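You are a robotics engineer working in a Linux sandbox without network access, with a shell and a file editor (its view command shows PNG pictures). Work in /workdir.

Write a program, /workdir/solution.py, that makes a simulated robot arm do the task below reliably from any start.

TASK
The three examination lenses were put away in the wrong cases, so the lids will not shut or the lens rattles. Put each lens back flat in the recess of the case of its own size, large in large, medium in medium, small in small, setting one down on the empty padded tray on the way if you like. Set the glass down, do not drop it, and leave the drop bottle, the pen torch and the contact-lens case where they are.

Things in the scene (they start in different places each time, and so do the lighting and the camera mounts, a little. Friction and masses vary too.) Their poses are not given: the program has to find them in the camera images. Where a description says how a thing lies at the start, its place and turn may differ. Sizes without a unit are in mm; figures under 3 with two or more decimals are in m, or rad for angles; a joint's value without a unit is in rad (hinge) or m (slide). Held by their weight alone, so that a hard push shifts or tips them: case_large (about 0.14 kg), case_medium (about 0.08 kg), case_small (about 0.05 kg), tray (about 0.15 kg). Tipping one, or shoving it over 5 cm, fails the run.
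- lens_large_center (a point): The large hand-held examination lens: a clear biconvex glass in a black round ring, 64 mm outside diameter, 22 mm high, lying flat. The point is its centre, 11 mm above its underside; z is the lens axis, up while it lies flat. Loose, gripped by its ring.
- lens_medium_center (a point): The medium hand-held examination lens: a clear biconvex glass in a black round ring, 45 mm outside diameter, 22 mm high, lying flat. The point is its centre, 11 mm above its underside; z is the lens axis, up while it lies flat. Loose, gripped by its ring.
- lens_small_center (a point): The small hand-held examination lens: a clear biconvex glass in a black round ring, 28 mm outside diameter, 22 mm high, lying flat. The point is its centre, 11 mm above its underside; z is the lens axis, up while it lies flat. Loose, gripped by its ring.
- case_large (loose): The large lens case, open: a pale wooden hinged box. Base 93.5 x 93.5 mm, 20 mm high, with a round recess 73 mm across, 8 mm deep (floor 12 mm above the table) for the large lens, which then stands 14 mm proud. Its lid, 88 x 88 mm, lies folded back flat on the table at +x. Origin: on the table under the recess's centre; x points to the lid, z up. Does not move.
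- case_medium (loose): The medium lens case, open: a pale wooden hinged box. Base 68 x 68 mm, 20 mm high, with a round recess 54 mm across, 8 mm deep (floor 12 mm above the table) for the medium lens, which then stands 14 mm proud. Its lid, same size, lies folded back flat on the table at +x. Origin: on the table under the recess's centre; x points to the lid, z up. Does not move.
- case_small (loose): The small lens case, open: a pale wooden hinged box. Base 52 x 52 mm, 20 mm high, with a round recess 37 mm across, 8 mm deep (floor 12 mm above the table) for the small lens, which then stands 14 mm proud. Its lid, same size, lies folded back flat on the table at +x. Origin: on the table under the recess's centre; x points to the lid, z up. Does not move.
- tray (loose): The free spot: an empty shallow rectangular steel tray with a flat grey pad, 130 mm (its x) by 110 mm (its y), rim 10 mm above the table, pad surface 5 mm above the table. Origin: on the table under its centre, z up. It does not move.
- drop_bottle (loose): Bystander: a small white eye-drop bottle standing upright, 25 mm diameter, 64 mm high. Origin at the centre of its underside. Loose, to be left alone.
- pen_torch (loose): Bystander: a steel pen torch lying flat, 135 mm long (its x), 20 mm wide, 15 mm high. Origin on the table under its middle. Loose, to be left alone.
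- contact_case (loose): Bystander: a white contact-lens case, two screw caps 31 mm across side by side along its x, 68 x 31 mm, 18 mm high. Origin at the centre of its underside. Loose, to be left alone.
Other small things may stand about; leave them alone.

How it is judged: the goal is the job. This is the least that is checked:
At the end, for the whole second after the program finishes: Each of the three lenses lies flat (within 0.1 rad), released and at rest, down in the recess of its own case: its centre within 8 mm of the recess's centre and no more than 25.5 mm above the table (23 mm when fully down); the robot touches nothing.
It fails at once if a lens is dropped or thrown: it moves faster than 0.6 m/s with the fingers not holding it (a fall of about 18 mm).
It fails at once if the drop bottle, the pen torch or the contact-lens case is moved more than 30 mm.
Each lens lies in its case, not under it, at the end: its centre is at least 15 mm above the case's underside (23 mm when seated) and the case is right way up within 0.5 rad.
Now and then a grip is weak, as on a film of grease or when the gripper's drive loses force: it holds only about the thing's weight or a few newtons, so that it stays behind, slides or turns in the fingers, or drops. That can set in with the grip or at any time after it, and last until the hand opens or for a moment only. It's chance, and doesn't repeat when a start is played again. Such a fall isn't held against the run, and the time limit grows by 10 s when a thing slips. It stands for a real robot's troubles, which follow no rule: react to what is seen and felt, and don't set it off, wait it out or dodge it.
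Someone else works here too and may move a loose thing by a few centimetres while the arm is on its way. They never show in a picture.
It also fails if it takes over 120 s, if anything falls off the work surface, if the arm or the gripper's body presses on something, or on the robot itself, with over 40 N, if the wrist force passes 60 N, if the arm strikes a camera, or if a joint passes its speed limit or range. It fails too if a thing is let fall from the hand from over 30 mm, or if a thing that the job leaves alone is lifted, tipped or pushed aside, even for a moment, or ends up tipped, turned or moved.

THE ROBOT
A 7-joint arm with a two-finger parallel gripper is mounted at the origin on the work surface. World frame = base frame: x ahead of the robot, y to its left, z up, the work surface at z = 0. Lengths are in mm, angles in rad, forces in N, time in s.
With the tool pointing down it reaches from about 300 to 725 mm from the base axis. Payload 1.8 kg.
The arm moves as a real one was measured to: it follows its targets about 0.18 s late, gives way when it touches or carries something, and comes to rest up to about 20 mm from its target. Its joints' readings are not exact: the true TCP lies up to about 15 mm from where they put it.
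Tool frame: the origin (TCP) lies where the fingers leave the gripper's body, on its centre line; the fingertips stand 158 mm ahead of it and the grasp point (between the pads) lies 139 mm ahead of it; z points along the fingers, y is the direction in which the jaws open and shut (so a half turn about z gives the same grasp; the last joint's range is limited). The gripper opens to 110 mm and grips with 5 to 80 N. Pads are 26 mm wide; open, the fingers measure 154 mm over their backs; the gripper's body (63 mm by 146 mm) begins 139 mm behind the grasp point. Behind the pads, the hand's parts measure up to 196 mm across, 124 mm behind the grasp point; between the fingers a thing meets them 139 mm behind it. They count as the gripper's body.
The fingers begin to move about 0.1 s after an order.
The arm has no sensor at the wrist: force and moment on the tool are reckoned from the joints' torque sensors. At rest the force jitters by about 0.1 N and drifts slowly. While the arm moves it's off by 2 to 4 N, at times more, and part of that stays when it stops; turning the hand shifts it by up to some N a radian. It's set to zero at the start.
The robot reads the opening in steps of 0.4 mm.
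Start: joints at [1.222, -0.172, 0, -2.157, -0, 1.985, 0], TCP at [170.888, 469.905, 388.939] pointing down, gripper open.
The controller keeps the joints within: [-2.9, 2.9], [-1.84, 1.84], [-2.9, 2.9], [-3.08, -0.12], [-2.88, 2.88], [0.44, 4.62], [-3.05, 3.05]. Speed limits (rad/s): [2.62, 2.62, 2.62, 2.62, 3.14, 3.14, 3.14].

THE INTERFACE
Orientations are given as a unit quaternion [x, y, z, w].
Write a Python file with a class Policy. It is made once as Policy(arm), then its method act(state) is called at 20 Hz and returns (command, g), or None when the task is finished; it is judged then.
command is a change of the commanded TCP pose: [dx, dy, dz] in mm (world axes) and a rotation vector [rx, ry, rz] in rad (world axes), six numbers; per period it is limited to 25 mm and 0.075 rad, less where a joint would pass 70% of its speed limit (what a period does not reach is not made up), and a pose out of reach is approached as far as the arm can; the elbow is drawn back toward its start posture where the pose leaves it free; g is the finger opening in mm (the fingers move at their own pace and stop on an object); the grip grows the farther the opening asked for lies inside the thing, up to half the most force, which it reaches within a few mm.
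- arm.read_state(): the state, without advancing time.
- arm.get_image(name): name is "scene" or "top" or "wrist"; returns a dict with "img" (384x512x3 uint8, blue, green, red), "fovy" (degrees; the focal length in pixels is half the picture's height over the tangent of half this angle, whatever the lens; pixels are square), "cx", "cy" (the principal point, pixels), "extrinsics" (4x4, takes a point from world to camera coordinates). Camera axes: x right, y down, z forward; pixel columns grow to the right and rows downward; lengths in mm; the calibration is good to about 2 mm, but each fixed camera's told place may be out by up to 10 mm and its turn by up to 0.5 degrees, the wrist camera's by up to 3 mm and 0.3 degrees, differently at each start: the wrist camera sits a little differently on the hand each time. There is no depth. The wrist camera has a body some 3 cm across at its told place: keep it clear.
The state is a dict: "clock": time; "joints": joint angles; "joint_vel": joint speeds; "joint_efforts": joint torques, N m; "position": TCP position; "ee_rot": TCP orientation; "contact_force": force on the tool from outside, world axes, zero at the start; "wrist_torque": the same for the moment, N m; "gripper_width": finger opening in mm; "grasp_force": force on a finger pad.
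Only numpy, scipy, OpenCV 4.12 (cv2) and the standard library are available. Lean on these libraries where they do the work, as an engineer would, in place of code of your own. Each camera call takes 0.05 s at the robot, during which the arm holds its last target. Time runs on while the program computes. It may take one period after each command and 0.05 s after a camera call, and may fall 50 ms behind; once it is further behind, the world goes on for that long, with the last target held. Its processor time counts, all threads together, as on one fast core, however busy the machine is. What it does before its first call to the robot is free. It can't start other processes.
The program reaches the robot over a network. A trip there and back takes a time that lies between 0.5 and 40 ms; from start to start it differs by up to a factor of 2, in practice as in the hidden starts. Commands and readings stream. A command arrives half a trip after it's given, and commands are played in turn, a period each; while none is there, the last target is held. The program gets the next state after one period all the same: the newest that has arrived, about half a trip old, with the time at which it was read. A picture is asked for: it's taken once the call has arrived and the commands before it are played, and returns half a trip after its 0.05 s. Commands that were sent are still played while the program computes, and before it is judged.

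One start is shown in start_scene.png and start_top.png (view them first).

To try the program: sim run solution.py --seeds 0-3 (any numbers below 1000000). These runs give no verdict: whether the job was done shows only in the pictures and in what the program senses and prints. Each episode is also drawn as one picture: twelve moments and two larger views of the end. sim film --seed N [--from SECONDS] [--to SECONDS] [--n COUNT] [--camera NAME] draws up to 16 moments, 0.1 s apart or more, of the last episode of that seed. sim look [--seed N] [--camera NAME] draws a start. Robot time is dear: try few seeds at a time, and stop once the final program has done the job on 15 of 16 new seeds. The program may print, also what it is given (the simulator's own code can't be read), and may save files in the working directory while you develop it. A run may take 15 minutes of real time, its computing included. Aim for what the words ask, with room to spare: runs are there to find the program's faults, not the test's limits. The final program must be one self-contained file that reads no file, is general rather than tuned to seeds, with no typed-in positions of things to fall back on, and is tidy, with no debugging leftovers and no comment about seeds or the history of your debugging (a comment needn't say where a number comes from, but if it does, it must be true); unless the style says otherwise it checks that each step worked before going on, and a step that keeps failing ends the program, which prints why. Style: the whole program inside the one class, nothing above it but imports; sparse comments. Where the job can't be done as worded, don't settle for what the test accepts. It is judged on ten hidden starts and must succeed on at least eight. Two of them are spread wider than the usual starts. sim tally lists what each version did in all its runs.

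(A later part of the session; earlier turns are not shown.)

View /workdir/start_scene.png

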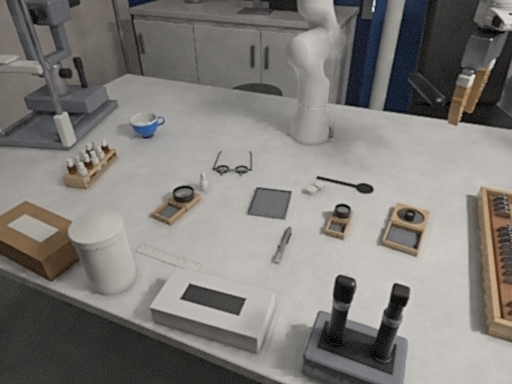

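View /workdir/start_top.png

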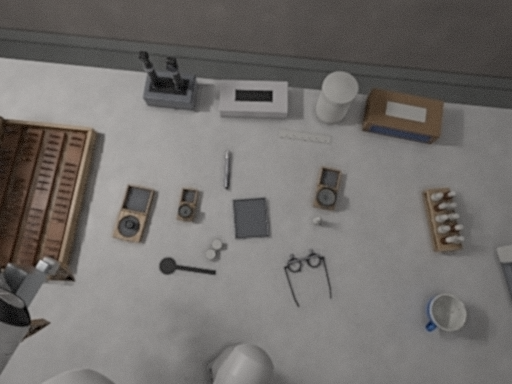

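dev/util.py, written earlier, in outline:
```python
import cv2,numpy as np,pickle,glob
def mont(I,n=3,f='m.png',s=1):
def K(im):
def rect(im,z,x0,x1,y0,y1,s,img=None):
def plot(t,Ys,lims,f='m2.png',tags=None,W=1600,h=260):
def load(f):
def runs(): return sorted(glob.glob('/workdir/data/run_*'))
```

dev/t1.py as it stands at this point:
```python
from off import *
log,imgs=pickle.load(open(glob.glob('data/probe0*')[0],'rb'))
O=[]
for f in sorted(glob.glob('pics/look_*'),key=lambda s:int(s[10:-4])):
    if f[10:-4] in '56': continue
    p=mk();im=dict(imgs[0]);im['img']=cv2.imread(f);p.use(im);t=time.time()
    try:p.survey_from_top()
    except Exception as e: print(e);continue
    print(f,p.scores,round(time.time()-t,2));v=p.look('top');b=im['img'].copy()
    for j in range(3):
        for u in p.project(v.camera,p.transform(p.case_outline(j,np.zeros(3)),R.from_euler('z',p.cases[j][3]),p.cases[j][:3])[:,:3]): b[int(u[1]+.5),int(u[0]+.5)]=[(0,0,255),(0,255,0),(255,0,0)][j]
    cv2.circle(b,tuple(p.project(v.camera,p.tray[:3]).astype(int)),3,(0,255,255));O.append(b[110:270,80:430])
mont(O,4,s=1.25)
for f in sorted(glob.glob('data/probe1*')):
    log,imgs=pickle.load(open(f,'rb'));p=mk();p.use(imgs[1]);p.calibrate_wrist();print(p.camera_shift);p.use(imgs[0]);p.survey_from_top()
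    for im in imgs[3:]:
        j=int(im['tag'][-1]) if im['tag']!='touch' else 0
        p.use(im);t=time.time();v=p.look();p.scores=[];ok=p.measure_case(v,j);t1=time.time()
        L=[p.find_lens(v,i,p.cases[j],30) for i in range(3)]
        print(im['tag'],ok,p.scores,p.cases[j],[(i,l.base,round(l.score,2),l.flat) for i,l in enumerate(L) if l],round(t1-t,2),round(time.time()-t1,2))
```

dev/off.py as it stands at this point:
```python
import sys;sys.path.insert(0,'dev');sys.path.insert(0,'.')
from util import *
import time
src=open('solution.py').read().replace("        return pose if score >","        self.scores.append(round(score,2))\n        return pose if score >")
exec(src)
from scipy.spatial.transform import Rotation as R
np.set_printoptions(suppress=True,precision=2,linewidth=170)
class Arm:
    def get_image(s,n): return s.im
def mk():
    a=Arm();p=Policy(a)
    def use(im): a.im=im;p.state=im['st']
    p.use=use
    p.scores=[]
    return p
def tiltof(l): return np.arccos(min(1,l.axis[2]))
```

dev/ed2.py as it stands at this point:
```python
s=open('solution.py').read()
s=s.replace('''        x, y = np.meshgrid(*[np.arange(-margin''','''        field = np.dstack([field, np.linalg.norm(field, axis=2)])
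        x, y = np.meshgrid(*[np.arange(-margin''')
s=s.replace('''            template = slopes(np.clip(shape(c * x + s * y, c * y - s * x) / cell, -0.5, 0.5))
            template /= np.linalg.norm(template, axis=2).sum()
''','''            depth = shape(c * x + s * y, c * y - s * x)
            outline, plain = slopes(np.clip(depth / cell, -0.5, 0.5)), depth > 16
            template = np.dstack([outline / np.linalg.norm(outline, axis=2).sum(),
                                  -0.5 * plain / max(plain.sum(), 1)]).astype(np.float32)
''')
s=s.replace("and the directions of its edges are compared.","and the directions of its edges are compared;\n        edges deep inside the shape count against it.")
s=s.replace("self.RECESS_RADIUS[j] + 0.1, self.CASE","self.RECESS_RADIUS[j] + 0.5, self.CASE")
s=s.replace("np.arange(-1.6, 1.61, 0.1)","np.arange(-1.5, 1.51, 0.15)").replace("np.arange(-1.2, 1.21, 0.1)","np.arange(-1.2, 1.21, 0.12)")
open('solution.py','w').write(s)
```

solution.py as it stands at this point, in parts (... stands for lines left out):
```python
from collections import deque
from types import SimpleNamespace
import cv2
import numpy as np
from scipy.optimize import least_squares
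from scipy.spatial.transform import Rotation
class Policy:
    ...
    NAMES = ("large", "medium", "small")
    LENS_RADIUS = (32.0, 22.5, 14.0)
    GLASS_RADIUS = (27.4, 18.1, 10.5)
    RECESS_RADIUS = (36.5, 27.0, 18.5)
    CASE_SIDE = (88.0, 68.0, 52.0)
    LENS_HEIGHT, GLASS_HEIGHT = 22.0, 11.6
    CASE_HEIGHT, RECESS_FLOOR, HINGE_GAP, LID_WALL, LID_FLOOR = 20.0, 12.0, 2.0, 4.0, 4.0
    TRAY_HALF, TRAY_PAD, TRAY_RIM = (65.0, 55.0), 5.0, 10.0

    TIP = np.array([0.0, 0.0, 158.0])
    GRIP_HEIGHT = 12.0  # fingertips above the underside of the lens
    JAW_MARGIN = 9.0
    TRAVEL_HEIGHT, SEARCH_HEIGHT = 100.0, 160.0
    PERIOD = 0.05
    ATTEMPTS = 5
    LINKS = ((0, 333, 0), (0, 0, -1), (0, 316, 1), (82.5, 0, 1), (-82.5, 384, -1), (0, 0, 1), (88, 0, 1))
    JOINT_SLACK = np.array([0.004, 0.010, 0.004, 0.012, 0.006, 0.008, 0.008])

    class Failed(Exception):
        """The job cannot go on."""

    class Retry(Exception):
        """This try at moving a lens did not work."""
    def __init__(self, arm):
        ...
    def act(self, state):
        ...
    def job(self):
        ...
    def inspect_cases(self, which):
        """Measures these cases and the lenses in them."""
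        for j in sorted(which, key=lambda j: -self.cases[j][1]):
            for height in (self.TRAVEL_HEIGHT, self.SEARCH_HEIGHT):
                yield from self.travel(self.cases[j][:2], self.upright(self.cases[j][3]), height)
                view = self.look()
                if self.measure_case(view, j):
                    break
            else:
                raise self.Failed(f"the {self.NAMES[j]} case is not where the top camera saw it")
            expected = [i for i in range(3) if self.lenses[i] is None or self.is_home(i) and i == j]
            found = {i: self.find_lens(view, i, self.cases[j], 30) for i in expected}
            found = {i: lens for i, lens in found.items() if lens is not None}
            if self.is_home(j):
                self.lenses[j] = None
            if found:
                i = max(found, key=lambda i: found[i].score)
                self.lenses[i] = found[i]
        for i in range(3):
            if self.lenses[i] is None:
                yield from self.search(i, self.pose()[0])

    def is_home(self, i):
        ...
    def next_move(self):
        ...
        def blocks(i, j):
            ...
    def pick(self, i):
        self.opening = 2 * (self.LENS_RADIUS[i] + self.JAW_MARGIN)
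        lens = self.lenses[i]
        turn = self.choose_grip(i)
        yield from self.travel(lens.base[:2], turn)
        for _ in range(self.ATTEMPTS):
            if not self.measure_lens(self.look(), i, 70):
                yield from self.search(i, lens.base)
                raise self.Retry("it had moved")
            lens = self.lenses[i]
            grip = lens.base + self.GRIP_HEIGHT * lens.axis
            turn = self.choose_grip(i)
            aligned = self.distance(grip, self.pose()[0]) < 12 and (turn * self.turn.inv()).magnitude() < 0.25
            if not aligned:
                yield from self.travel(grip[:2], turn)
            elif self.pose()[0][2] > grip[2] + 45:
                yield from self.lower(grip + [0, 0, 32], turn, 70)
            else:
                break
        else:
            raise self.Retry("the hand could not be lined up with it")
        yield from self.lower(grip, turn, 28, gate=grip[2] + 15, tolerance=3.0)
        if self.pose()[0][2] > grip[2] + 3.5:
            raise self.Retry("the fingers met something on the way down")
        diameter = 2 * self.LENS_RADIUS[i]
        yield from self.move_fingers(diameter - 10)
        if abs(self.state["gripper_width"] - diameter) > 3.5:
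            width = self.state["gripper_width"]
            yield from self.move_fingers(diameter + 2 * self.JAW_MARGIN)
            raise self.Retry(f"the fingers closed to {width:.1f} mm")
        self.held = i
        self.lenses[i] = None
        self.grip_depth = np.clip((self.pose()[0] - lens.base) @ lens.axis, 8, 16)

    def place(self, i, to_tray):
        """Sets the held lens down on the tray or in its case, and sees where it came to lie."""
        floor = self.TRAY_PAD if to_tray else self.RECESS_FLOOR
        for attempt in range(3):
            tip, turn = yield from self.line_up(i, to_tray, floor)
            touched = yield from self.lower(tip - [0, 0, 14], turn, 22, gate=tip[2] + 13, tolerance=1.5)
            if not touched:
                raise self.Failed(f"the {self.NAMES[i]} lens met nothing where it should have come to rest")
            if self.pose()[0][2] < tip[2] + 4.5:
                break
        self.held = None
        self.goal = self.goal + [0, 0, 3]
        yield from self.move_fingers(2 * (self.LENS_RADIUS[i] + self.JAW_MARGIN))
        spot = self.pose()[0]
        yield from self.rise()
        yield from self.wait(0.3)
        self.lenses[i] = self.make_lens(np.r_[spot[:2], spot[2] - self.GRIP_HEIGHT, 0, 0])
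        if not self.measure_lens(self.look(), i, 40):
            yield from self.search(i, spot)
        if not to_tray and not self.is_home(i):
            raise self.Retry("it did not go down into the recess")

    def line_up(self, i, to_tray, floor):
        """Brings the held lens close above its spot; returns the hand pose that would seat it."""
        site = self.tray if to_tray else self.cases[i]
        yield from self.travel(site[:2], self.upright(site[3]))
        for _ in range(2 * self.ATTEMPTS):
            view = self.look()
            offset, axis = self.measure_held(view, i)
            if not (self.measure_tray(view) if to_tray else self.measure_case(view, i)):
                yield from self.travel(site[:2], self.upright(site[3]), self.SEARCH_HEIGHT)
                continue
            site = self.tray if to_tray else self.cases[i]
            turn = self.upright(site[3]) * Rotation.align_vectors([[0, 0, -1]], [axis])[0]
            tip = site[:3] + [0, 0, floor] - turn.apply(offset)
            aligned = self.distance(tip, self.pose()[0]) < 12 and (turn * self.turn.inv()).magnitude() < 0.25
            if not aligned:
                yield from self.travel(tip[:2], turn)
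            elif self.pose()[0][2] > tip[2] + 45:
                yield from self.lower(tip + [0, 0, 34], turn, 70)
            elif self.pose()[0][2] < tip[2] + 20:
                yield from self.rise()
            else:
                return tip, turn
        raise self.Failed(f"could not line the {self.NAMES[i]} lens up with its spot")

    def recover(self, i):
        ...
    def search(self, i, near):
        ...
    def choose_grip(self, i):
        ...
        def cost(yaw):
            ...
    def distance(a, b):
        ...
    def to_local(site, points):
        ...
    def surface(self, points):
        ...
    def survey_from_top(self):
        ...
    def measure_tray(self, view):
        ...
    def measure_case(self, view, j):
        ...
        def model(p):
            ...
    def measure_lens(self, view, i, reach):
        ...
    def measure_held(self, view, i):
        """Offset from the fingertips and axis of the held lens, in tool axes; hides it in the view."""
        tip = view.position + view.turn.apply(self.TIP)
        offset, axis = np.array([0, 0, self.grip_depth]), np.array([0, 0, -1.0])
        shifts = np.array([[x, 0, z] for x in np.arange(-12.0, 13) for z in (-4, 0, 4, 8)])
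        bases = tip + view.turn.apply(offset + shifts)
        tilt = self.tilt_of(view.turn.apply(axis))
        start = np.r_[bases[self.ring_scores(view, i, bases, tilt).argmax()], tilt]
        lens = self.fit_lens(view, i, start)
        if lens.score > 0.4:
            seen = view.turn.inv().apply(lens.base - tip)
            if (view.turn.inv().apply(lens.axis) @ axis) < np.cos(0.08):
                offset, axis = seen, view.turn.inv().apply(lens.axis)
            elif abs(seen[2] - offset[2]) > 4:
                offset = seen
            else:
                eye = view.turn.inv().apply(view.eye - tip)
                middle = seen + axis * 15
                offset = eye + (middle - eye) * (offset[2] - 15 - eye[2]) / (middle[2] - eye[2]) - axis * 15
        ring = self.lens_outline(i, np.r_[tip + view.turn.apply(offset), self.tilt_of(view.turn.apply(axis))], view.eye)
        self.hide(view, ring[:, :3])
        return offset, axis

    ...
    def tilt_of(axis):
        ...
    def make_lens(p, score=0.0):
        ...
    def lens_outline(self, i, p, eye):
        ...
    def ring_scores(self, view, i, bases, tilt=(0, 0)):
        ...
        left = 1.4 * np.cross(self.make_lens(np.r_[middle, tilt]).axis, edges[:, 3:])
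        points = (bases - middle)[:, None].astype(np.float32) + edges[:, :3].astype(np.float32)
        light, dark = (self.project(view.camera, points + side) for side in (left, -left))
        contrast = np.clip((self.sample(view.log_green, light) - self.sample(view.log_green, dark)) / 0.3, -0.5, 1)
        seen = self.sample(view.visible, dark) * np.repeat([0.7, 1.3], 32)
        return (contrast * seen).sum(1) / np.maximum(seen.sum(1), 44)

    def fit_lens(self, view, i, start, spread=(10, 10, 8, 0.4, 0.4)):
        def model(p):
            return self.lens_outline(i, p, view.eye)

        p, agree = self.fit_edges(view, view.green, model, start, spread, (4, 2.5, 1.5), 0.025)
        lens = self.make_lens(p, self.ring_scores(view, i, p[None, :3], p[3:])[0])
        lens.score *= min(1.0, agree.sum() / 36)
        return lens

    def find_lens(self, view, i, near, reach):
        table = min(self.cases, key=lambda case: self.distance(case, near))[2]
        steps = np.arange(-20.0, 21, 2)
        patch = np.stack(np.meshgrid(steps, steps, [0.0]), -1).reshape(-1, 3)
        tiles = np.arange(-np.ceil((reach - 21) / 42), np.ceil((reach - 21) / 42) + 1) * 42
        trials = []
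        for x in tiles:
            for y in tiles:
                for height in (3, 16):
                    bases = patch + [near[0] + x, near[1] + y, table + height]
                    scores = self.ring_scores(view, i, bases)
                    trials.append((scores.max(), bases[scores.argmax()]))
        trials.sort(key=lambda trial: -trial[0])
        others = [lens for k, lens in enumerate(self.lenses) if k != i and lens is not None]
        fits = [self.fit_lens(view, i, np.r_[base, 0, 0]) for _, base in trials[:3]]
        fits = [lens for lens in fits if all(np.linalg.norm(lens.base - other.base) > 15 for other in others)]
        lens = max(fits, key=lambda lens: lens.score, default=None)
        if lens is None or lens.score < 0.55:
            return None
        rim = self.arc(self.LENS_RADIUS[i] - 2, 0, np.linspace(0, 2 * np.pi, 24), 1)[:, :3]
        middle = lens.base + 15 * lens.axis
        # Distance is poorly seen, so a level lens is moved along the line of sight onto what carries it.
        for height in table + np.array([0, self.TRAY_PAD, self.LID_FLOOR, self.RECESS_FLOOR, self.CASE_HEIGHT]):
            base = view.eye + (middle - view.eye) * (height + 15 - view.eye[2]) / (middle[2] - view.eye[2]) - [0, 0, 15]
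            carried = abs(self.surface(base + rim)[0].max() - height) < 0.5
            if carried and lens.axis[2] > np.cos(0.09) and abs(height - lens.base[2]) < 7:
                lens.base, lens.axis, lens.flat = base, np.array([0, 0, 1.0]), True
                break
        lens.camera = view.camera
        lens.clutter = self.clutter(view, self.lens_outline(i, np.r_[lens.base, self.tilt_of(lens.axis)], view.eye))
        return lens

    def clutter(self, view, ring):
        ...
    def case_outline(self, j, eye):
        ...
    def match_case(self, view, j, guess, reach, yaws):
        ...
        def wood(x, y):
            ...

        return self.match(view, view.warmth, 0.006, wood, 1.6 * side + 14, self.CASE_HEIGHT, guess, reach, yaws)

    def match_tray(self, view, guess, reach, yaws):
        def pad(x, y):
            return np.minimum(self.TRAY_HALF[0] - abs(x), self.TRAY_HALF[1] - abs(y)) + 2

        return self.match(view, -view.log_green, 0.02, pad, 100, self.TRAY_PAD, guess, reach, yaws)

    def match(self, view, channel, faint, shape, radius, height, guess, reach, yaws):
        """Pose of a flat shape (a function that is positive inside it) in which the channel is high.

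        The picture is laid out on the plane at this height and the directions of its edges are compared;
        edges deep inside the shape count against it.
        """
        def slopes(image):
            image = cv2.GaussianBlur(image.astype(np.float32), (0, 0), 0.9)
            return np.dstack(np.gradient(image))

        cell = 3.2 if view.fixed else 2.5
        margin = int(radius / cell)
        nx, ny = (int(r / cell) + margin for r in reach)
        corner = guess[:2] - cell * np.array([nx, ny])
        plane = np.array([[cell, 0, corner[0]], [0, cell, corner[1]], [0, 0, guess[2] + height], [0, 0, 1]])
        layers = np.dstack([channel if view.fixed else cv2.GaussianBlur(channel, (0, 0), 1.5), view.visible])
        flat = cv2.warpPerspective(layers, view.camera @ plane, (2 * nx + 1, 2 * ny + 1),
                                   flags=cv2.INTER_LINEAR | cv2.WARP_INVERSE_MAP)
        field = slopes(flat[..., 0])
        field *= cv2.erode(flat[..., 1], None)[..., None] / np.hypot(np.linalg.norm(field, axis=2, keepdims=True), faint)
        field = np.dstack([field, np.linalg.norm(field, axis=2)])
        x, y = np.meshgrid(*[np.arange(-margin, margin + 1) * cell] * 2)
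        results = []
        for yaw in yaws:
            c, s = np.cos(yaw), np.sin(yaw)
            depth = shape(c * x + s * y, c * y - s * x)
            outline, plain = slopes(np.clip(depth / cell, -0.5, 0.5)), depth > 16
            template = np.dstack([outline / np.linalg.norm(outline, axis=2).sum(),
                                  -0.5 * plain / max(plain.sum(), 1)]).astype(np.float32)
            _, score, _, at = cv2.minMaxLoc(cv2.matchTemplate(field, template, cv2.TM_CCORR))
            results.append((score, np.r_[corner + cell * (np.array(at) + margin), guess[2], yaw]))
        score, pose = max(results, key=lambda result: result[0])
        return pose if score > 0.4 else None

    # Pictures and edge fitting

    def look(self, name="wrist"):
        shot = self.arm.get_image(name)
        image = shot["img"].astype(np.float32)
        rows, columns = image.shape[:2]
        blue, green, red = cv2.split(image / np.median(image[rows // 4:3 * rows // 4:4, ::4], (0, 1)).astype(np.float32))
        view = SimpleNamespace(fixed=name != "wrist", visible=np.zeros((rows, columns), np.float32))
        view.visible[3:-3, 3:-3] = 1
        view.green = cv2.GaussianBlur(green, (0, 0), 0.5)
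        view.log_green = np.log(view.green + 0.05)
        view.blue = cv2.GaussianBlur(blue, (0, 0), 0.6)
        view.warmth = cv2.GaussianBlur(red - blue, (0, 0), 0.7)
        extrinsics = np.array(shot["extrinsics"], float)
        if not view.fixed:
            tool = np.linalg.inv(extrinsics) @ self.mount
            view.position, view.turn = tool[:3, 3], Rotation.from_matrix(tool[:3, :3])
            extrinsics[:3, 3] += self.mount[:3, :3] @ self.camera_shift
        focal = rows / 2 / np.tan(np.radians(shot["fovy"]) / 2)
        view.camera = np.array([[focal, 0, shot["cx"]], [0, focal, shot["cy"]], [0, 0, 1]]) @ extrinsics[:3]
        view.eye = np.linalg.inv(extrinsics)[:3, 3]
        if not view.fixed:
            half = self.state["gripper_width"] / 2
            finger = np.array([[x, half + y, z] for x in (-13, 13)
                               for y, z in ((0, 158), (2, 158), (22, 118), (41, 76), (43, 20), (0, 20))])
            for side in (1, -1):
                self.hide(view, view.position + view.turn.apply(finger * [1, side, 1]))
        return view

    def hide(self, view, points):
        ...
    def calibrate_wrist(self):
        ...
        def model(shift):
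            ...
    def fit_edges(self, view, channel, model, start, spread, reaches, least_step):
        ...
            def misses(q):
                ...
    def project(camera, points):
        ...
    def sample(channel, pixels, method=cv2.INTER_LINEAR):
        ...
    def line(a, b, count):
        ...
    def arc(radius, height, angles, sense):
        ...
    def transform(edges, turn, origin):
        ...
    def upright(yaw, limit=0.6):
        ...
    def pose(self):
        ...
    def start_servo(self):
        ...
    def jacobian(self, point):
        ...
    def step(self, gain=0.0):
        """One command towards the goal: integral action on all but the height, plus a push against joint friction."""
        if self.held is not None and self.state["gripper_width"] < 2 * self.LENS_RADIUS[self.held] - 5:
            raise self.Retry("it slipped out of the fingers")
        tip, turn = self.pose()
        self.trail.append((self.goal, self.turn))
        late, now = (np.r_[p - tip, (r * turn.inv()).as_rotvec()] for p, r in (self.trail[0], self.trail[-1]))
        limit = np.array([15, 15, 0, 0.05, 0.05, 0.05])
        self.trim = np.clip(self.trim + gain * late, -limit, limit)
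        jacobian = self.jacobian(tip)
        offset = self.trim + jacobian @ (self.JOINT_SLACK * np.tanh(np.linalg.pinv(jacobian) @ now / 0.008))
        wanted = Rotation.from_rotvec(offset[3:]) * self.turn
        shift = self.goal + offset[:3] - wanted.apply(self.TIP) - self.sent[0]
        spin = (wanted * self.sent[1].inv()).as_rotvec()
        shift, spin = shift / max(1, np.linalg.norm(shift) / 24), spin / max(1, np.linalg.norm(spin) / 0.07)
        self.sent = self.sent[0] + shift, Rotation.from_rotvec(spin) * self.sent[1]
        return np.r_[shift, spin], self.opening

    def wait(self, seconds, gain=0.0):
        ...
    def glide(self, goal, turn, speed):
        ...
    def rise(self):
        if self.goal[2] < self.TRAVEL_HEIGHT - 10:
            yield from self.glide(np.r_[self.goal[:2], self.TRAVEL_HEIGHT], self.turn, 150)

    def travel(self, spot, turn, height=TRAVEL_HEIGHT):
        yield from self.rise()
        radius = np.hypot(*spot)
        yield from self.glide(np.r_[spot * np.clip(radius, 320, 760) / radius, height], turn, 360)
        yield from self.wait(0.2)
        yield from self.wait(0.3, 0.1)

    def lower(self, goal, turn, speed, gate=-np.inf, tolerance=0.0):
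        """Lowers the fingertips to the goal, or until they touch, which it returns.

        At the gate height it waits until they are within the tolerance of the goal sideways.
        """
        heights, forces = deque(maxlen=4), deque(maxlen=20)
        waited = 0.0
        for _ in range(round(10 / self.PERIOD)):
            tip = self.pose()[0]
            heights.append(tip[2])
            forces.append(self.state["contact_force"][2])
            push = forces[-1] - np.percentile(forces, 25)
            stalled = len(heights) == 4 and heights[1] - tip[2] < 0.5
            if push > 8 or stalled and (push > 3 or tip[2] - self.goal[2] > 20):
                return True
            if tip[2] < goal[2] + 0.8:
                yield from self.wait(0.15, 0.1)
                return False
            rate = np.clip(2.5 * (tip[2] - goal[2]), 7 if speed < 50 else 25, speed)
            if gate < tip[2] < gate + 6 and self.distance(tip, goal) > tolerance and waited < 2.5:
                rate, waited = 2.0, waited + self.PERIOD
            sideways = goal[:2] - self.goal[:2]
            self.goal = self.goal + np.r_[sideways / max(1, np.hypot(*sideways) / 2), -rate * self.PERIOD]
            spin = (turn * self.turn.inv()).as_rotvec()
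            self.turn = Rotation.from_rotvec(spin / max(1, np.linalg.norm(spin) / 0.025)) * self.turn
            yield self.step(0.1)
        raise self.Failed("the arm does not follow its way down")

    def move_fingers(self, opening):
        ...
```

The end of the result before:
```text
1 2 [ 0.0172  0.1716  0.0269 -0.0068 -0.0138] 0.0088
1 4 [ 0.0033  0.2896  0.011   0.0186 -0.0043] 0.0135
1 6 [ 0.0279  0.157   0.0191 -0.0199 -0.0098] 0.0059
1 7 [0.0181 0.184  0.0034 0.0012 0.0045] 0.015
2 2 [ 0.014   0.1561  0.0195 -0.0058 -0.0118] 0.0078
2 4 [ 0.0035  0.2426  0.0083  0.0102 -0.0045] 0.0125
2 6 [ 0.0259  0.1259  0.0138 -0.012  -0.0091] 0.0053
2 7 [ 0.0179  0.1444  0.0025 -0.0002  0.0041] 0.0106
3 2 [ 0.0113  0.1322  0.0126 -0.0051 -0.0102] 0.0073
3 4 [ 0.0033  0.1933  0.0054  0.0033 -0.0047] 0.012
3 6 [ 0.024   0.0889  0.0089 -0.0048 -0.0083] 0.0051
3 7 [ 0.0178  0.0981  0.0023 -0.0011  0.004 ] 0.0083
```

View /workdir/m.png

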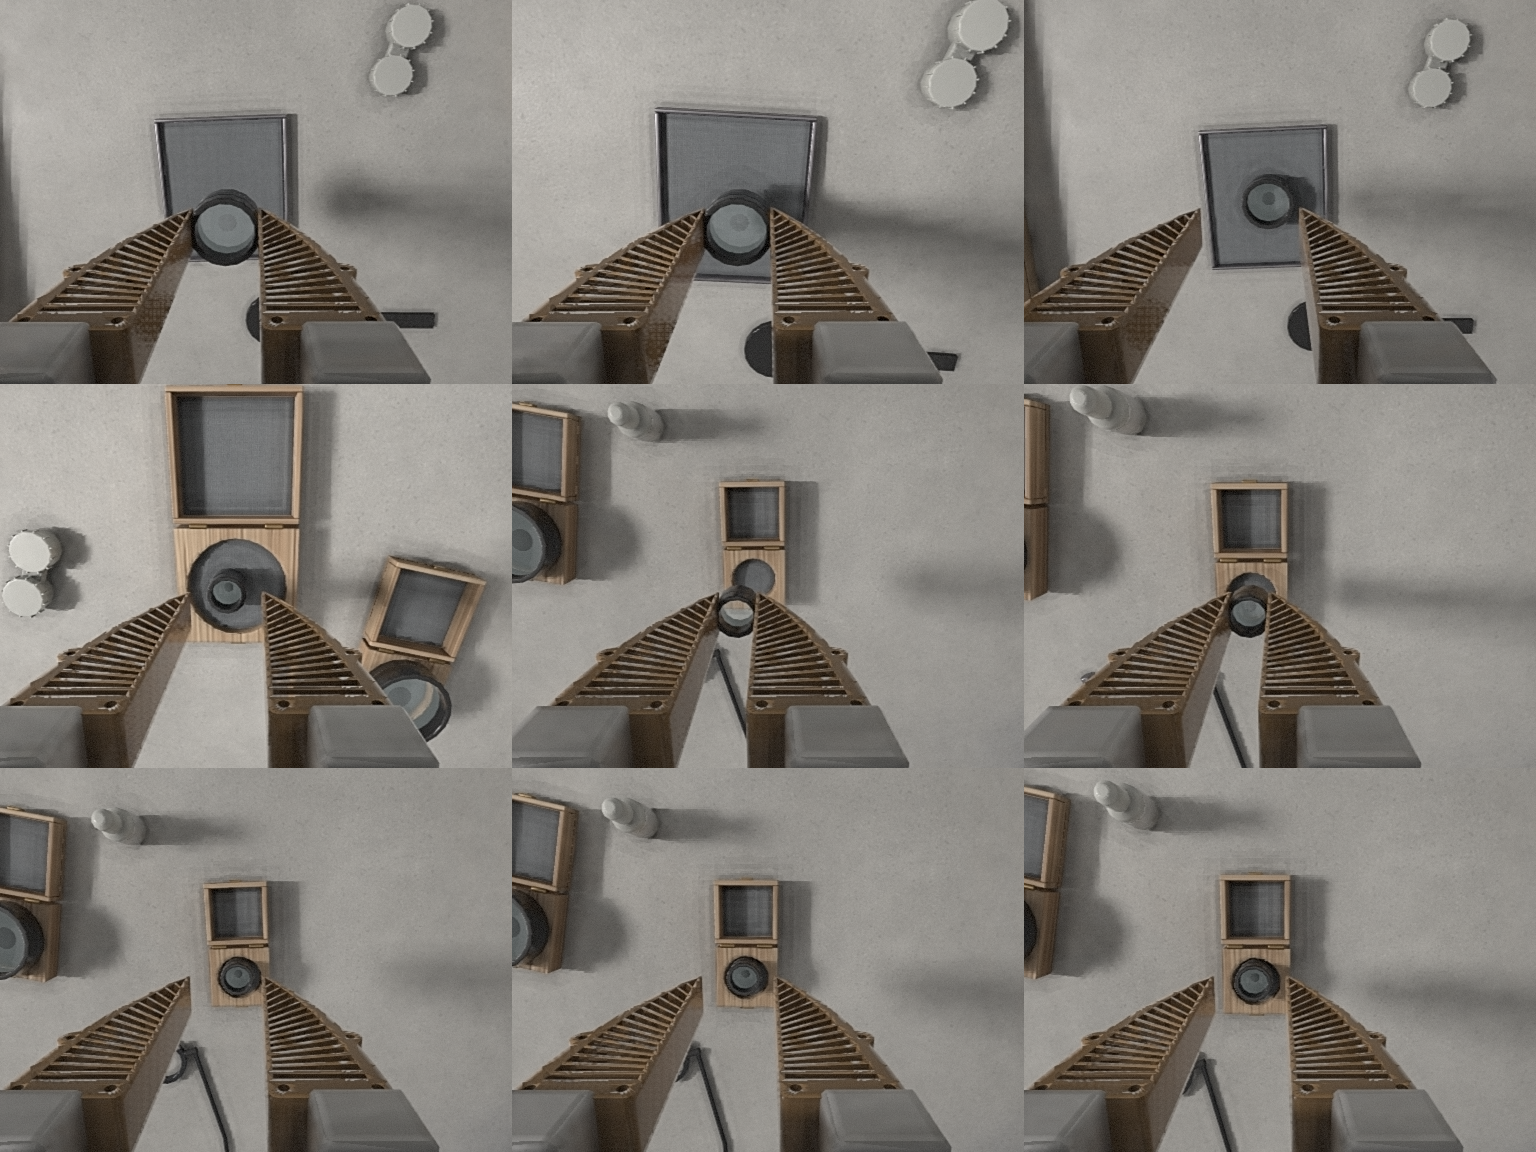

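```bash
cd /workdir; python3 -c "
import sys;sys.path.insert(0,'dev')
from util import *
L,I,N=load(runs()[0])
mont([I[k]['img'][150:270,175:295] for k in (9,19,20,21,22,23)],3,s=4.5)
np.set_printoptions(suppress=True,precision=1)
for l in L:
  if 47.3<l['t']<49.3: print(round(l['t'],2),l['goal'],l['tip'],l['f'],round(l['w'],1),round(l['gf'],1))
"; sim film --seed 3 --from 47.8 --to 49.3 --n 12 --camera wrist
```

View /workdir/m.png

```text
47.34 [ 434.8 -277.7   32. ] [ 435.2 -277.3   35.4] [-0.5 -3.8 -2.9] 24.6 40.0
47.39 [ 434.8 -277.7   30.9] [ 435.2 -277.5   34.1] [-0.6 -3.6 -2.3] 24.6 40.0
47.44 [ 434.8 -277.7   29.8] [ 435.1 -277.8   32.8] [-0.2 -2.5 -1.9] 24.6 40.0
47.49 [ 434.8 -277.7   28.7] [ 434.9 -278.    31.5] [-0.5 -3.3 -2.3] 24.6 40.0
47.54 [ 434.8 -277.7   27.6] [ 434.8 -278.1   30.2] [ 0.  -2.7 -1.7] 24.6 40.0
47.59 [ 434.8 -277.7   26.5] [ 434.7 -278.1   29. ] [ 0.2 -3.6 -1.8] 24.6 40.0
47.64 [ 434.8 -277.7   25.4] [ 434.6 -278.    27.9] [-0.8 -4.1 -1.4] 24.6 40.0
47.69 [ 434.8 -277.7   24.3] [ 434.5 -277.9   26.8] [-0.3 -4.3 -2.1] 24.6 40.0
47.74 [ 434.8 -277.7   23.2] [ 434.6 -277.8   25.8] [ 0.2 -3.9 -1.6] 24.6 40.0
47.79 [ 434.8 -277.7   22.1] [ 434.7 -277.6   24.9] [-0.2 -3.8 -1.6] 24.6 40.0
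47.84 [ 434.8 -277.7   21. ] [ 434.9 -277.6   24. ] [ 0.5 -3.1 -1.2] 24.6 40.0
47.89 [ 434.8 -277.7   19.9] [ 435.  -277.5   23.1] [ 0.8 -2.2 -1.1] 24.6 40.2
47.94 [ 434.8 -277.7   18.8] [ 435.2 -277.6   22.3] [ 0.4 -0.8  1.4] 24.6 40.9
47.99 [ 434.8 -277.7   17.7] [ 435.4 -277.5   22.1] [-0.1 -1.5  2.6] 24.6 41.3
48.04 [ 434.8 -277.7   20.7] [ 435.7 -277.7   22.2] [-0.2 -1.9  1.3] 24.6 41.3
48.09 [ 434.8 -277.7   20.7] [ 435.8 -277.8   22.2] [-0.6 -1.4  1.8] 24.6 41.3
48.14 [ 434.8 -277.7   20.7] [ 435.9 -277.9   22.1] [-1.  -1.3  3.2] 24.6 41.4
48.19 [ 434.8 -277.7   20.7] [ 435.9 -277.9   22.1] [ 0.2 -1.2  1.9] 29.1 2.6
48.24 [ 434.8 -277.7   20.7] [ 436.6 -277.9   22.6] [ 0.9 -1.   3.8] 39.7 4.1
48.29 [ 434.8 -277.7   20.7] [ 437.1 -277.7   22.9] [ 1.2 -1.6  1.2] 43.8 1.9
48.34 [ 434.8 -277.7   20.7] [ 437.3 -277.4   22.9] [ 0.7 -0.8  2. ] 45.4 2.1
48.39 [ 434.8 -277.7   20.7] [ 437.4 -277.2   22.9] [ 0.4 -0.4  2.2] 45.7 2.3
48.44 [ 434.8 -277.7   20.7] [ 437.4 -277.2   22.9] [ 0.6 -0.3  2.3] 45.7 2.2
48.49 [ 434.8 -277.7   20.7] [ 437.4 -277.3   22.9] [ 0.8 -0.4  2.4] 46.1 2.2
48.54 [ 434.8 -277.7   21.6] [ 437.3 -277.3   22.9] [ 0.6 -0.1  2.2] 46.1 2.3
48.59 [ 434.8 -277.7   24.1] [ 437.3 -277.2   22.9] [ 0.5 -0.1  2.5] 46.1 2.3
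48.64 [ 434.8 -277.7   28. ] [ 437.4 -277.2   22.8] [ 0.4 -0.2  2.6] 46.1 2.3
48.69 [ 434.8 -277.7   33.1] [ 437.3 -277.2   22.8] [ 0.4 -0.3  2.7] 46.1 2.3
48.74 [ 434.8 -277.7   39.1] [ 437.4 -277.3   23. ] [ 0.1 -0.5  1.6] 46.1 2.1
48.79 [ 434.8 -277.7   45.8] [ 437.7 -277.5   23.6] [ 0.3 -0.4 -0.9] 46.1 0.6
48.84 [ 434.8 -277.7   52.9] [ 438.3 -278.1   24.8] [ 0.3 -1.2 -2.2] 46.1 0.0
48.89 [ 434.8 -277.7   60.3] [ 439.6 -279.1   26.9] [-1.1 -1.  -3.2] 46.1 0.0
48.94 [ 434.8 -277.7   67.7] [ 441.7 -280.7   30.4] [ 0.4 -1.7 -3. ] 46.1 0.0
48.99 [ 434.8 -277.7   74.9] [ 443.9 -282.1   35.1] [ 1.9 -3.6 -3. ] 46.1 0.0
49.04 [ 434.8 -277.7   81.6] [ 445.7 -283.1   41. ] [ 0.4 -1.5 -3.4] 46.1 0.0
49.09 [ 434.8 -277.7   87.6] [ 447.1 -283.7   48.1] [-0.2 -3.9 -2.4] 46.1 0.0
49.14 [ 434.8 -277.7   92.7] [ 448.4 -284.    56. ] [ 1.7 -3.4 -3.3] 46.1 0.0
49.19 [ 434.8 -277.7   96.6] [ 449.4 -284.2   64.4] [-0.2 -3.5 -2.6] 46.1 0.0
49.24 [ 434.8 -277.7   99.1] [ 450.1 -284.1   72.8] [-0.  -4.3 -1.4] 46.1 0.0
49.29 [ 434.8 -277.7  100. ] [ 450.5 -283.9   80.8] [-0.4 -3.1 -1.2] 46.1 0.0
picture: /workdir/pics/part_0_3.png
```

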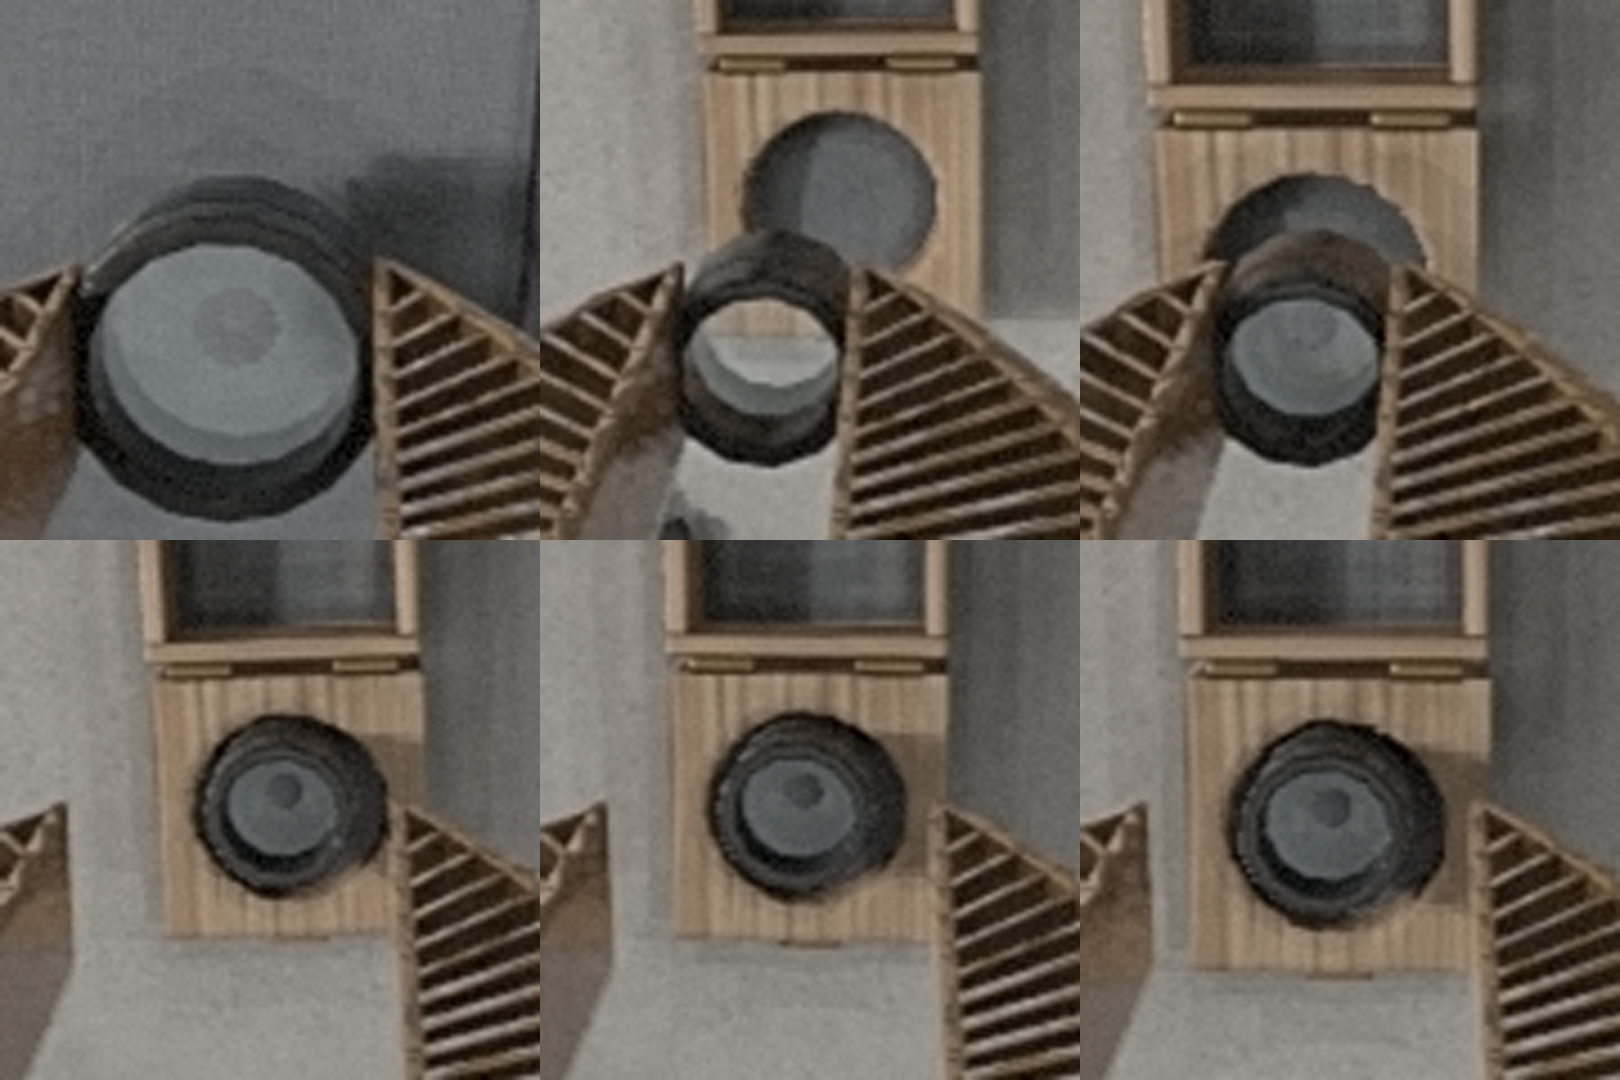

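```bash
cd /workdir; cat > dev/ed3.py <<'E'
s=open('solution.py').read()
def rep(a,b,n=1):
    global s
    assert s.count(a)>=1,a
    s=s.replace(a,b)
def between(a,b,new):
    global s
    i=s.index(a);j=s.index(b,i);s=s[:i]+new+s[j:]
rep("GRIP_HEIGHT = 12.0","GRIP_HEIGHT = 13.0")
rep("[0.004, 0.010, 0.004, 0.012, 0.006, 0.008, 0.008]","[0.004, 0.010, 0.004, 0.008, 0.008, 0.018, 0.012]")
rep("@ now / 0.008","@ now / 0.011")
rep("self.step(0.1)","self.step(0.08)")
# looks at rest
rep("view = self.look()\n                if self.measure_case","view = yield from self.look_at_rest()\n                if self.measure_case")
rep("            if not self.measure_lens(self.look(), i, 70):","            view = yield from self.look_at_rest()\n            if not self.measure_lens(view, i, 62):")
rep("        yield from self.wait(0.3)\n        self.lenses[i] = self.make","        view = yield from self.look_at_rest()\n        self.lenses[i] = self.make")
rep("self.measure_lens(self.look(), i, 40)","self.measure_lens(view, i, 20)")
rep("            view = self.look()\n            offset","            view = yield from self.look_at_rest()\n            offset")
rep("            view = self.look()\n            for j","            view = yield from self.look_at_rest()\n            for j")
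rep('''    def look(self, name''','''    def look_at_rest(self):
        """A wrist picture lags behind the pose told with it, so the hand has to be still."""
        tips = deque(maxlen=4)
        for _ in range(round(1.5 / self.PERIOD)):
            tips.append(self.pose()[0])
            if len(tips) == 4 and np.ptp(tips, axis=0).max() < 0.5:
                break
            yield self.step()
        return self.look()

    def look(self, name''')
rep("        yield from self.wait(0.2)\n        yield from self.wait(0.3, 0.1)\n","        yield from self.wait(0.25)\n")
rep("                yield from self.wait(0.15, 0.1)\n","")
rep("            rate = np.clip(2.5 * (tip[2] - goal[2]), 7 if speed < 50 else 25, speed)",
    "            rate = np.clip(3 * (min(tip[2], self.goal[2]) - goal[2]), speed / 4, speed)")
rep("move_fingers(diameter - 10)","move_fingers(diameter - 14)")
rep('''if abs(self.state["gripper_width"] - diameter) > 3.5:''','''if not diameter - self.FLEX < self.state["gripper_width"] < diameter + 2:''')
rep("2 * self.LENS_RADIUS[self.held] - 5","2 * self.LENS_RADIUS[self.held] - self.FLEX")
rep("    JAW_MARGIN = 9.0\n","    JAW_MARGIN = 9.0\n    FLEX = 8.0  # more than the fingers bend under a full grip\n")
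rep("lens.axis, 8, 16)","lens.axis, 8, 17)")
rep("grip + [0, 0, 32], turn, 70","grip + [0, 0, 35], turn, 70")
rep("tip + [0, 0, 34], turn, 70","tip + [0, 0, 36], turn, 70")
rep("tip[2] + 45","tip[2] + 48");rep("grip[2] + 45","grip[2] + 48")
rep("self.TRAVEL_HEIGHT], self.turn, 150)","self.TRAVEL_HEIGHT], self.turn, 120)")
rep("abs(seen[2] - offset[2]) > 4","abs(seen[2] - offset[2]) > 3")
# tray
rep('''        field = np.dstack([field, np.linalg.norm(field, axis=2)])\n''','')
between("            depth = shape(","            _, score",'''            template = slopes(np.clip(shape(c * x + s * y, c * y - s * x) / cell, -0.5, 0.5))
            template /= np.linalg.norm(template, axis=2).sum()
''')
rep("are compared;\n        edges deep inside the shape count against it.","are compared.")
rep('''        return self.match(view, -view.log_green''','''        view = SimpleNamespace(**{**vars(view), "visible": view.visible.copy()})
        for j, case in enumerate(self.cases):
            outline = self.case_outline(j, np.zeros(3))
            self.hide(view, self.transform(outline, Rotation.from_euler("z", case[3]), case[:3])[:, :3])
        return self.match(view, -view.log_green''')
rep("score > 0.4 else","score > 0.35 else")
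# lens
between("    def fit_lens(","    def find_lens(",'''    def fit_lens(self, view, i, start, spread=(10, 10, 5, 0.4, 0.4), reaches=(3.5, 2, 1.5)):
        def model(p):
            return self.lens_outline(i, p, view.eye)

        p, agree = self.fit_edges(view, view.green, model, start, spread, reaches, 0.025)
        lens = self.make_lens(p, self.ring_scores(view, i, p[None, :3], p[3:])[0])
        lens.score *= min(1.0, agree.sum() / 36)
        lens.glass_agrees = agree[32:].sum()
        return lens

    def rest_on_surface(self, view, i, lens, axis):
        """Distance is poorly seen, so the lens is moved along the line of sight until something carries it."""
        lean = Rotation.align_vectors([axis], [[0, 0, 1]])[0]
        rim = lean.apply(self.arc(self.LENS_RADIUS[i] - 2.5, 0, np.linspace(0, 2 * np.pi, 24), 1)[:, :3])
        glass = lens.base + 16 * lens.axis
        ray = (view.eye - glass) / (view.eye - glass)[2]
        for lift in np.arange(-16.0, 16):
            base = glass + lift * ray - 16 * axis
            gap = (base[2] + rim[:, 2] - self.surface(base + rim)[0]).min()
            if gap > 0:
                return base - gap * ray if gap < 1.5 else lens.base
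        return lens.base

''')
between("        rim = self.arc(self.LENS_RADIUS[i] - 2, 0","        lens.camera =",'''        start = np.r_[self.rest_on_surface(view, i, lens, np.array([0, 0, 1.0])), 0, 0]
        level = self.fit_lens(view, i, start, (3, 3, 1e-3, 1e-5, 1e-5), (2, 1.5))
        if level.glass_agrees >= 0.85 * lens.glass_agrees and lens.axis[2] > np.cos(0.11):
            lens, level.flat = level, True
        else:
            lens.base = self.rest_on_surface(view, i, lens, lens.axis)
''')
open('solution.py','w').write(s)
E
python3 dev/ed3.py; python3 dev/t1.py | cut -c1-190; cat > dev/t3.py <<'E'
from off import *
L,I,N=load(runs()[0]);p=mk();p.use(I[0]);p.calibrate_wrist();p.use(I[2]);p.survey_from_top()
for k,i in [(3,2),(4,0),(5,1),(10,1),(21,2),(22,2),(23,2)]:
    p.use(I[k]);v=p.look();p.scores=[];p.lenses=[None]*3;p.lenses[i]=p.make_lens(np.r_[v.position[:2],10,0,0]);p.measure_lens(v,i,62);l=p.lenses[i]
    print(k,p.scores,l.base,l.axis,l.flat,l.score,l.glass_agrees,l.base-p.cases[i][:3])
for k in (8,9):
    p.use(I[k]);v=p.look();p.grip_depth=10;p.measure_held(v,1);p.measure_tray(v);print(p.scores[-1],p.tray)
E
python3 dev/t3.py
```

View /workdir/m.png

```text
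pics/look_1.png [0.9, 0.76, 0.78, 0.92] 0.66
pics/look_2.png [0.87, 0.76, 0.78, 0.92] 0.74
pics/look_3.png [0.89, 0.78, 0.73, 0.94] 0.68
pics/look_4.png [0.9, 0.81, 0.82, 0.88] 0.65
pics/look_7.png [0.88, 0.77, 0.72, 0.92] 0.78
pics/look_8.png [0.87, 0.77, 0.77, 0.92] 0.68
pics/look_9.png [0.87, 0.75, 0.8, 0.86] 0.7
pics/look_10.png [0.88, 0.79, 0.79, 0.92] 0.75
pics/look_11.png [0.88, 0.78, 0.76, 0.89] 0.71
pics/look_12.png [0.89, 0.78, 0.74, 0.94] 0.72
pics/look_13.png [0.9, 0.76, 0.75, 0.9] 0.72
pics/look_14.png [0.86, 0.75, 0.81, 0.91] 0.78
pics/look_15.png [0.9, 0.75, 0.78, 0.88] 0.78
pics/look_16.png [0.88, 0.76, 0.79, 0.93] 0.75
pics/look_17.png [0.9, 0.75, 0.76, 0.95] 0.75
pics/look_18.png [0.81, 0.72, 0.79, 0.94] 0.73
pics/look_19.png [0.87, 0.77, 0.75, 0.91] 0.72
pics/look_20.png [0.92, 0.78, 0.75, 0.92] 0.75
pics/look_21.png [0.86, 0.75, 0.76, 0.93] 0.73
pics/look_22.png [0.9, 0.76, 0.78, 0.92] 0.73
pics/look_23.png [0.88, 0.77, 0.73, 0.95] 0.73
pics/look_24.png [0.84, 0.71, 0.76, 0.93] 0.74
pics/look_25.png [0.87, 0.71, 0.79, 0.95] 0.74
pics/look_26.png [0.89, 0.75, 0.78, 0.95] 0.61
[ 0.49 -2.15 -1.14]
settle2 True [0.79] [587.66 185.04   4.32   0.02] [(1, array([586.82, 186.32,  24.32]), np.float64(0.97), True)] 0.04 0.34
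down2 True [0.76] [586.81 186.21   2.45   0.02] [(1, array([585.6 , 187.47,  22.45]), np.float64(0.98), True)] 0.05 0.38
nudge2 True [0.66] [586.7  186.14   2.21   0.02] [(1, array([585.56, 187.43,  22.21]), np.float64(0.96), True)] 0.05 0.38
settle1 True [0.78] [575.89 -68.77   3.82  -0.05] [(0, array([574.18, -68.79,  23.82]), np.float64(0.92), True)] 0.05 0.49
down1 True [0.76] [575.71 -67.52   3.    -0.05] [(0, array([573.88, -67.5 ,  23.  ]), np.float64(0.93), True)] 0.06 0.5
nudge1 True [0.76] [575.75 -67.62   2.44  -0.05] [(0, array([573.66, -67.57,  22.44]), np.float64(0.95), True)] 0.06 0.4
settle0 True [0.86] [525.22 285.94   4.46   0.22] [(2, array([526.38, 280.95,  16.46]), np.float64(0.73), True)] 0.07 0.49
down0 True [0.75] [523.39 286.57   3.21   0.22] [(2, array([525.47, 281.75,  15.21]), np.float64(0.74), True)] 0.07 0.45
nudge0 True [0.76] [523.37 286.46   2.76   0.22] [(2, array([525.24, 281.63,  14.76]), np.float64(0.77), True)] 0.07 0.49
touch True [0.7] [522.64 286.86   3.14   0.22] [(2, array([524.9 , 281.99,  15.14]), np.float64(0.72), True)] 0.06 0.49
[-0.16  0.35  0.28]
settle2 True [0.75] [ 589.05 -365.38    4.47   -0.18] [(1, array([ 589.01, -364.37,   24.47]), np.float64(0.94), True)] 0.05 0.47
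down2 True [0.75] [ 589.41 -363.91    2.86   -0.19] [(1, array([ 588.97, -362.94,   22.86]), np.float64(0.94), True)] 0.05 0.5
nudge2 True [0.69] [ 589.42 -363.86    2.81   -0.19] [(1, array([ 589.02, -363.05,   22.81]), np.float64(0.95), True)] 0.06 0.54
settle1 True [0.76] [ 540.27 -126.28    4.53   -0.23] [(0, array([ 539.37, -126.43,   24.53]), np.float64(0.96), True)] 0.07 0.54
down1 True [0.77] [ 540.01 -124.78    3.55   -0.23] [(0, array([ 539.08, -124.87,   23.55]), np.float64(0.96), True)] 0.06 0.5
nudge1 True [0.71] [ 540.13 -124.92    3.03   -0.23] [(0, array([ 538.94, -124.92,   23.03]), np.float64(0.95), True)] 0.07 0.51
settle0 True [0.92] [467.16  30.79   4.56  -0.21] [(2, array([466.91,  35.96,  16.56]), np.float64(0.93), True)] 0.08 0.55
down0 True [0.95] [466.87  32.1    4.61  -0.21] [(2, array([466.68,  37.28,  16.61]), np.float64(0.97), True)] 0.08 0.5
nudge0 True [0.89] [466.79  32.11   3.79  -0.21] [(0, array([469.33,  30.1 ,  19.52]), np.float64(0.58), False), (2, array([466.62,  37.24,  15.79]), np.float64(0.97), True)] 0.07 0.55
touch True [0.74] [468.02  33.61   3.4   -0.22] [(2, array([467.75,  38.91,  15.4 ]), np.float64(0.97), True)] 0.08 0.5
3 [0.9] [557.29  51.26  16.74] [-0.  0.  1.] True 0.930664439406246 32 [123.69 323.26  16.74]
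4 [0.8] [472.21 -85.62  24.34] [-0. -0.  1.] True 0.929189448361285 30 [ -86.45 -130.1    19.6 ]
5 [0.77] [ 433.45 -278.28   25.1 ] [-0.  0.  1.] True 0.925374480499886 31 [ -38.96 -192.7    20.76]
10 [0.64] [450.84 342.11   9.74] [-0.  0.  1.] True 0.8896262462425512 31 [-21.56 427.69   5.4 ]
21 [0.84] [ 437.32 -284.21   17.45] [-0.  0.  1.] True 0.6143828120871655 31 [ 1.83  1.49 12.  ]
22 [0.88] [ 436.99 -283.98   16.62] [-0.  0.  1.] True 0.5874446405337143 32 [ 1.8   1.63 12.  ]
23 [0.83] [ 437.4  -283.24   16.52] [-0.  0.  1.] True 0.566539082163945 32 [ 1.74  1.5  12.  ]
0.46 [447.5  338.5    4.74   0.1 ]
0.54 [447.5  343.5    4.74  -0.  ]
```

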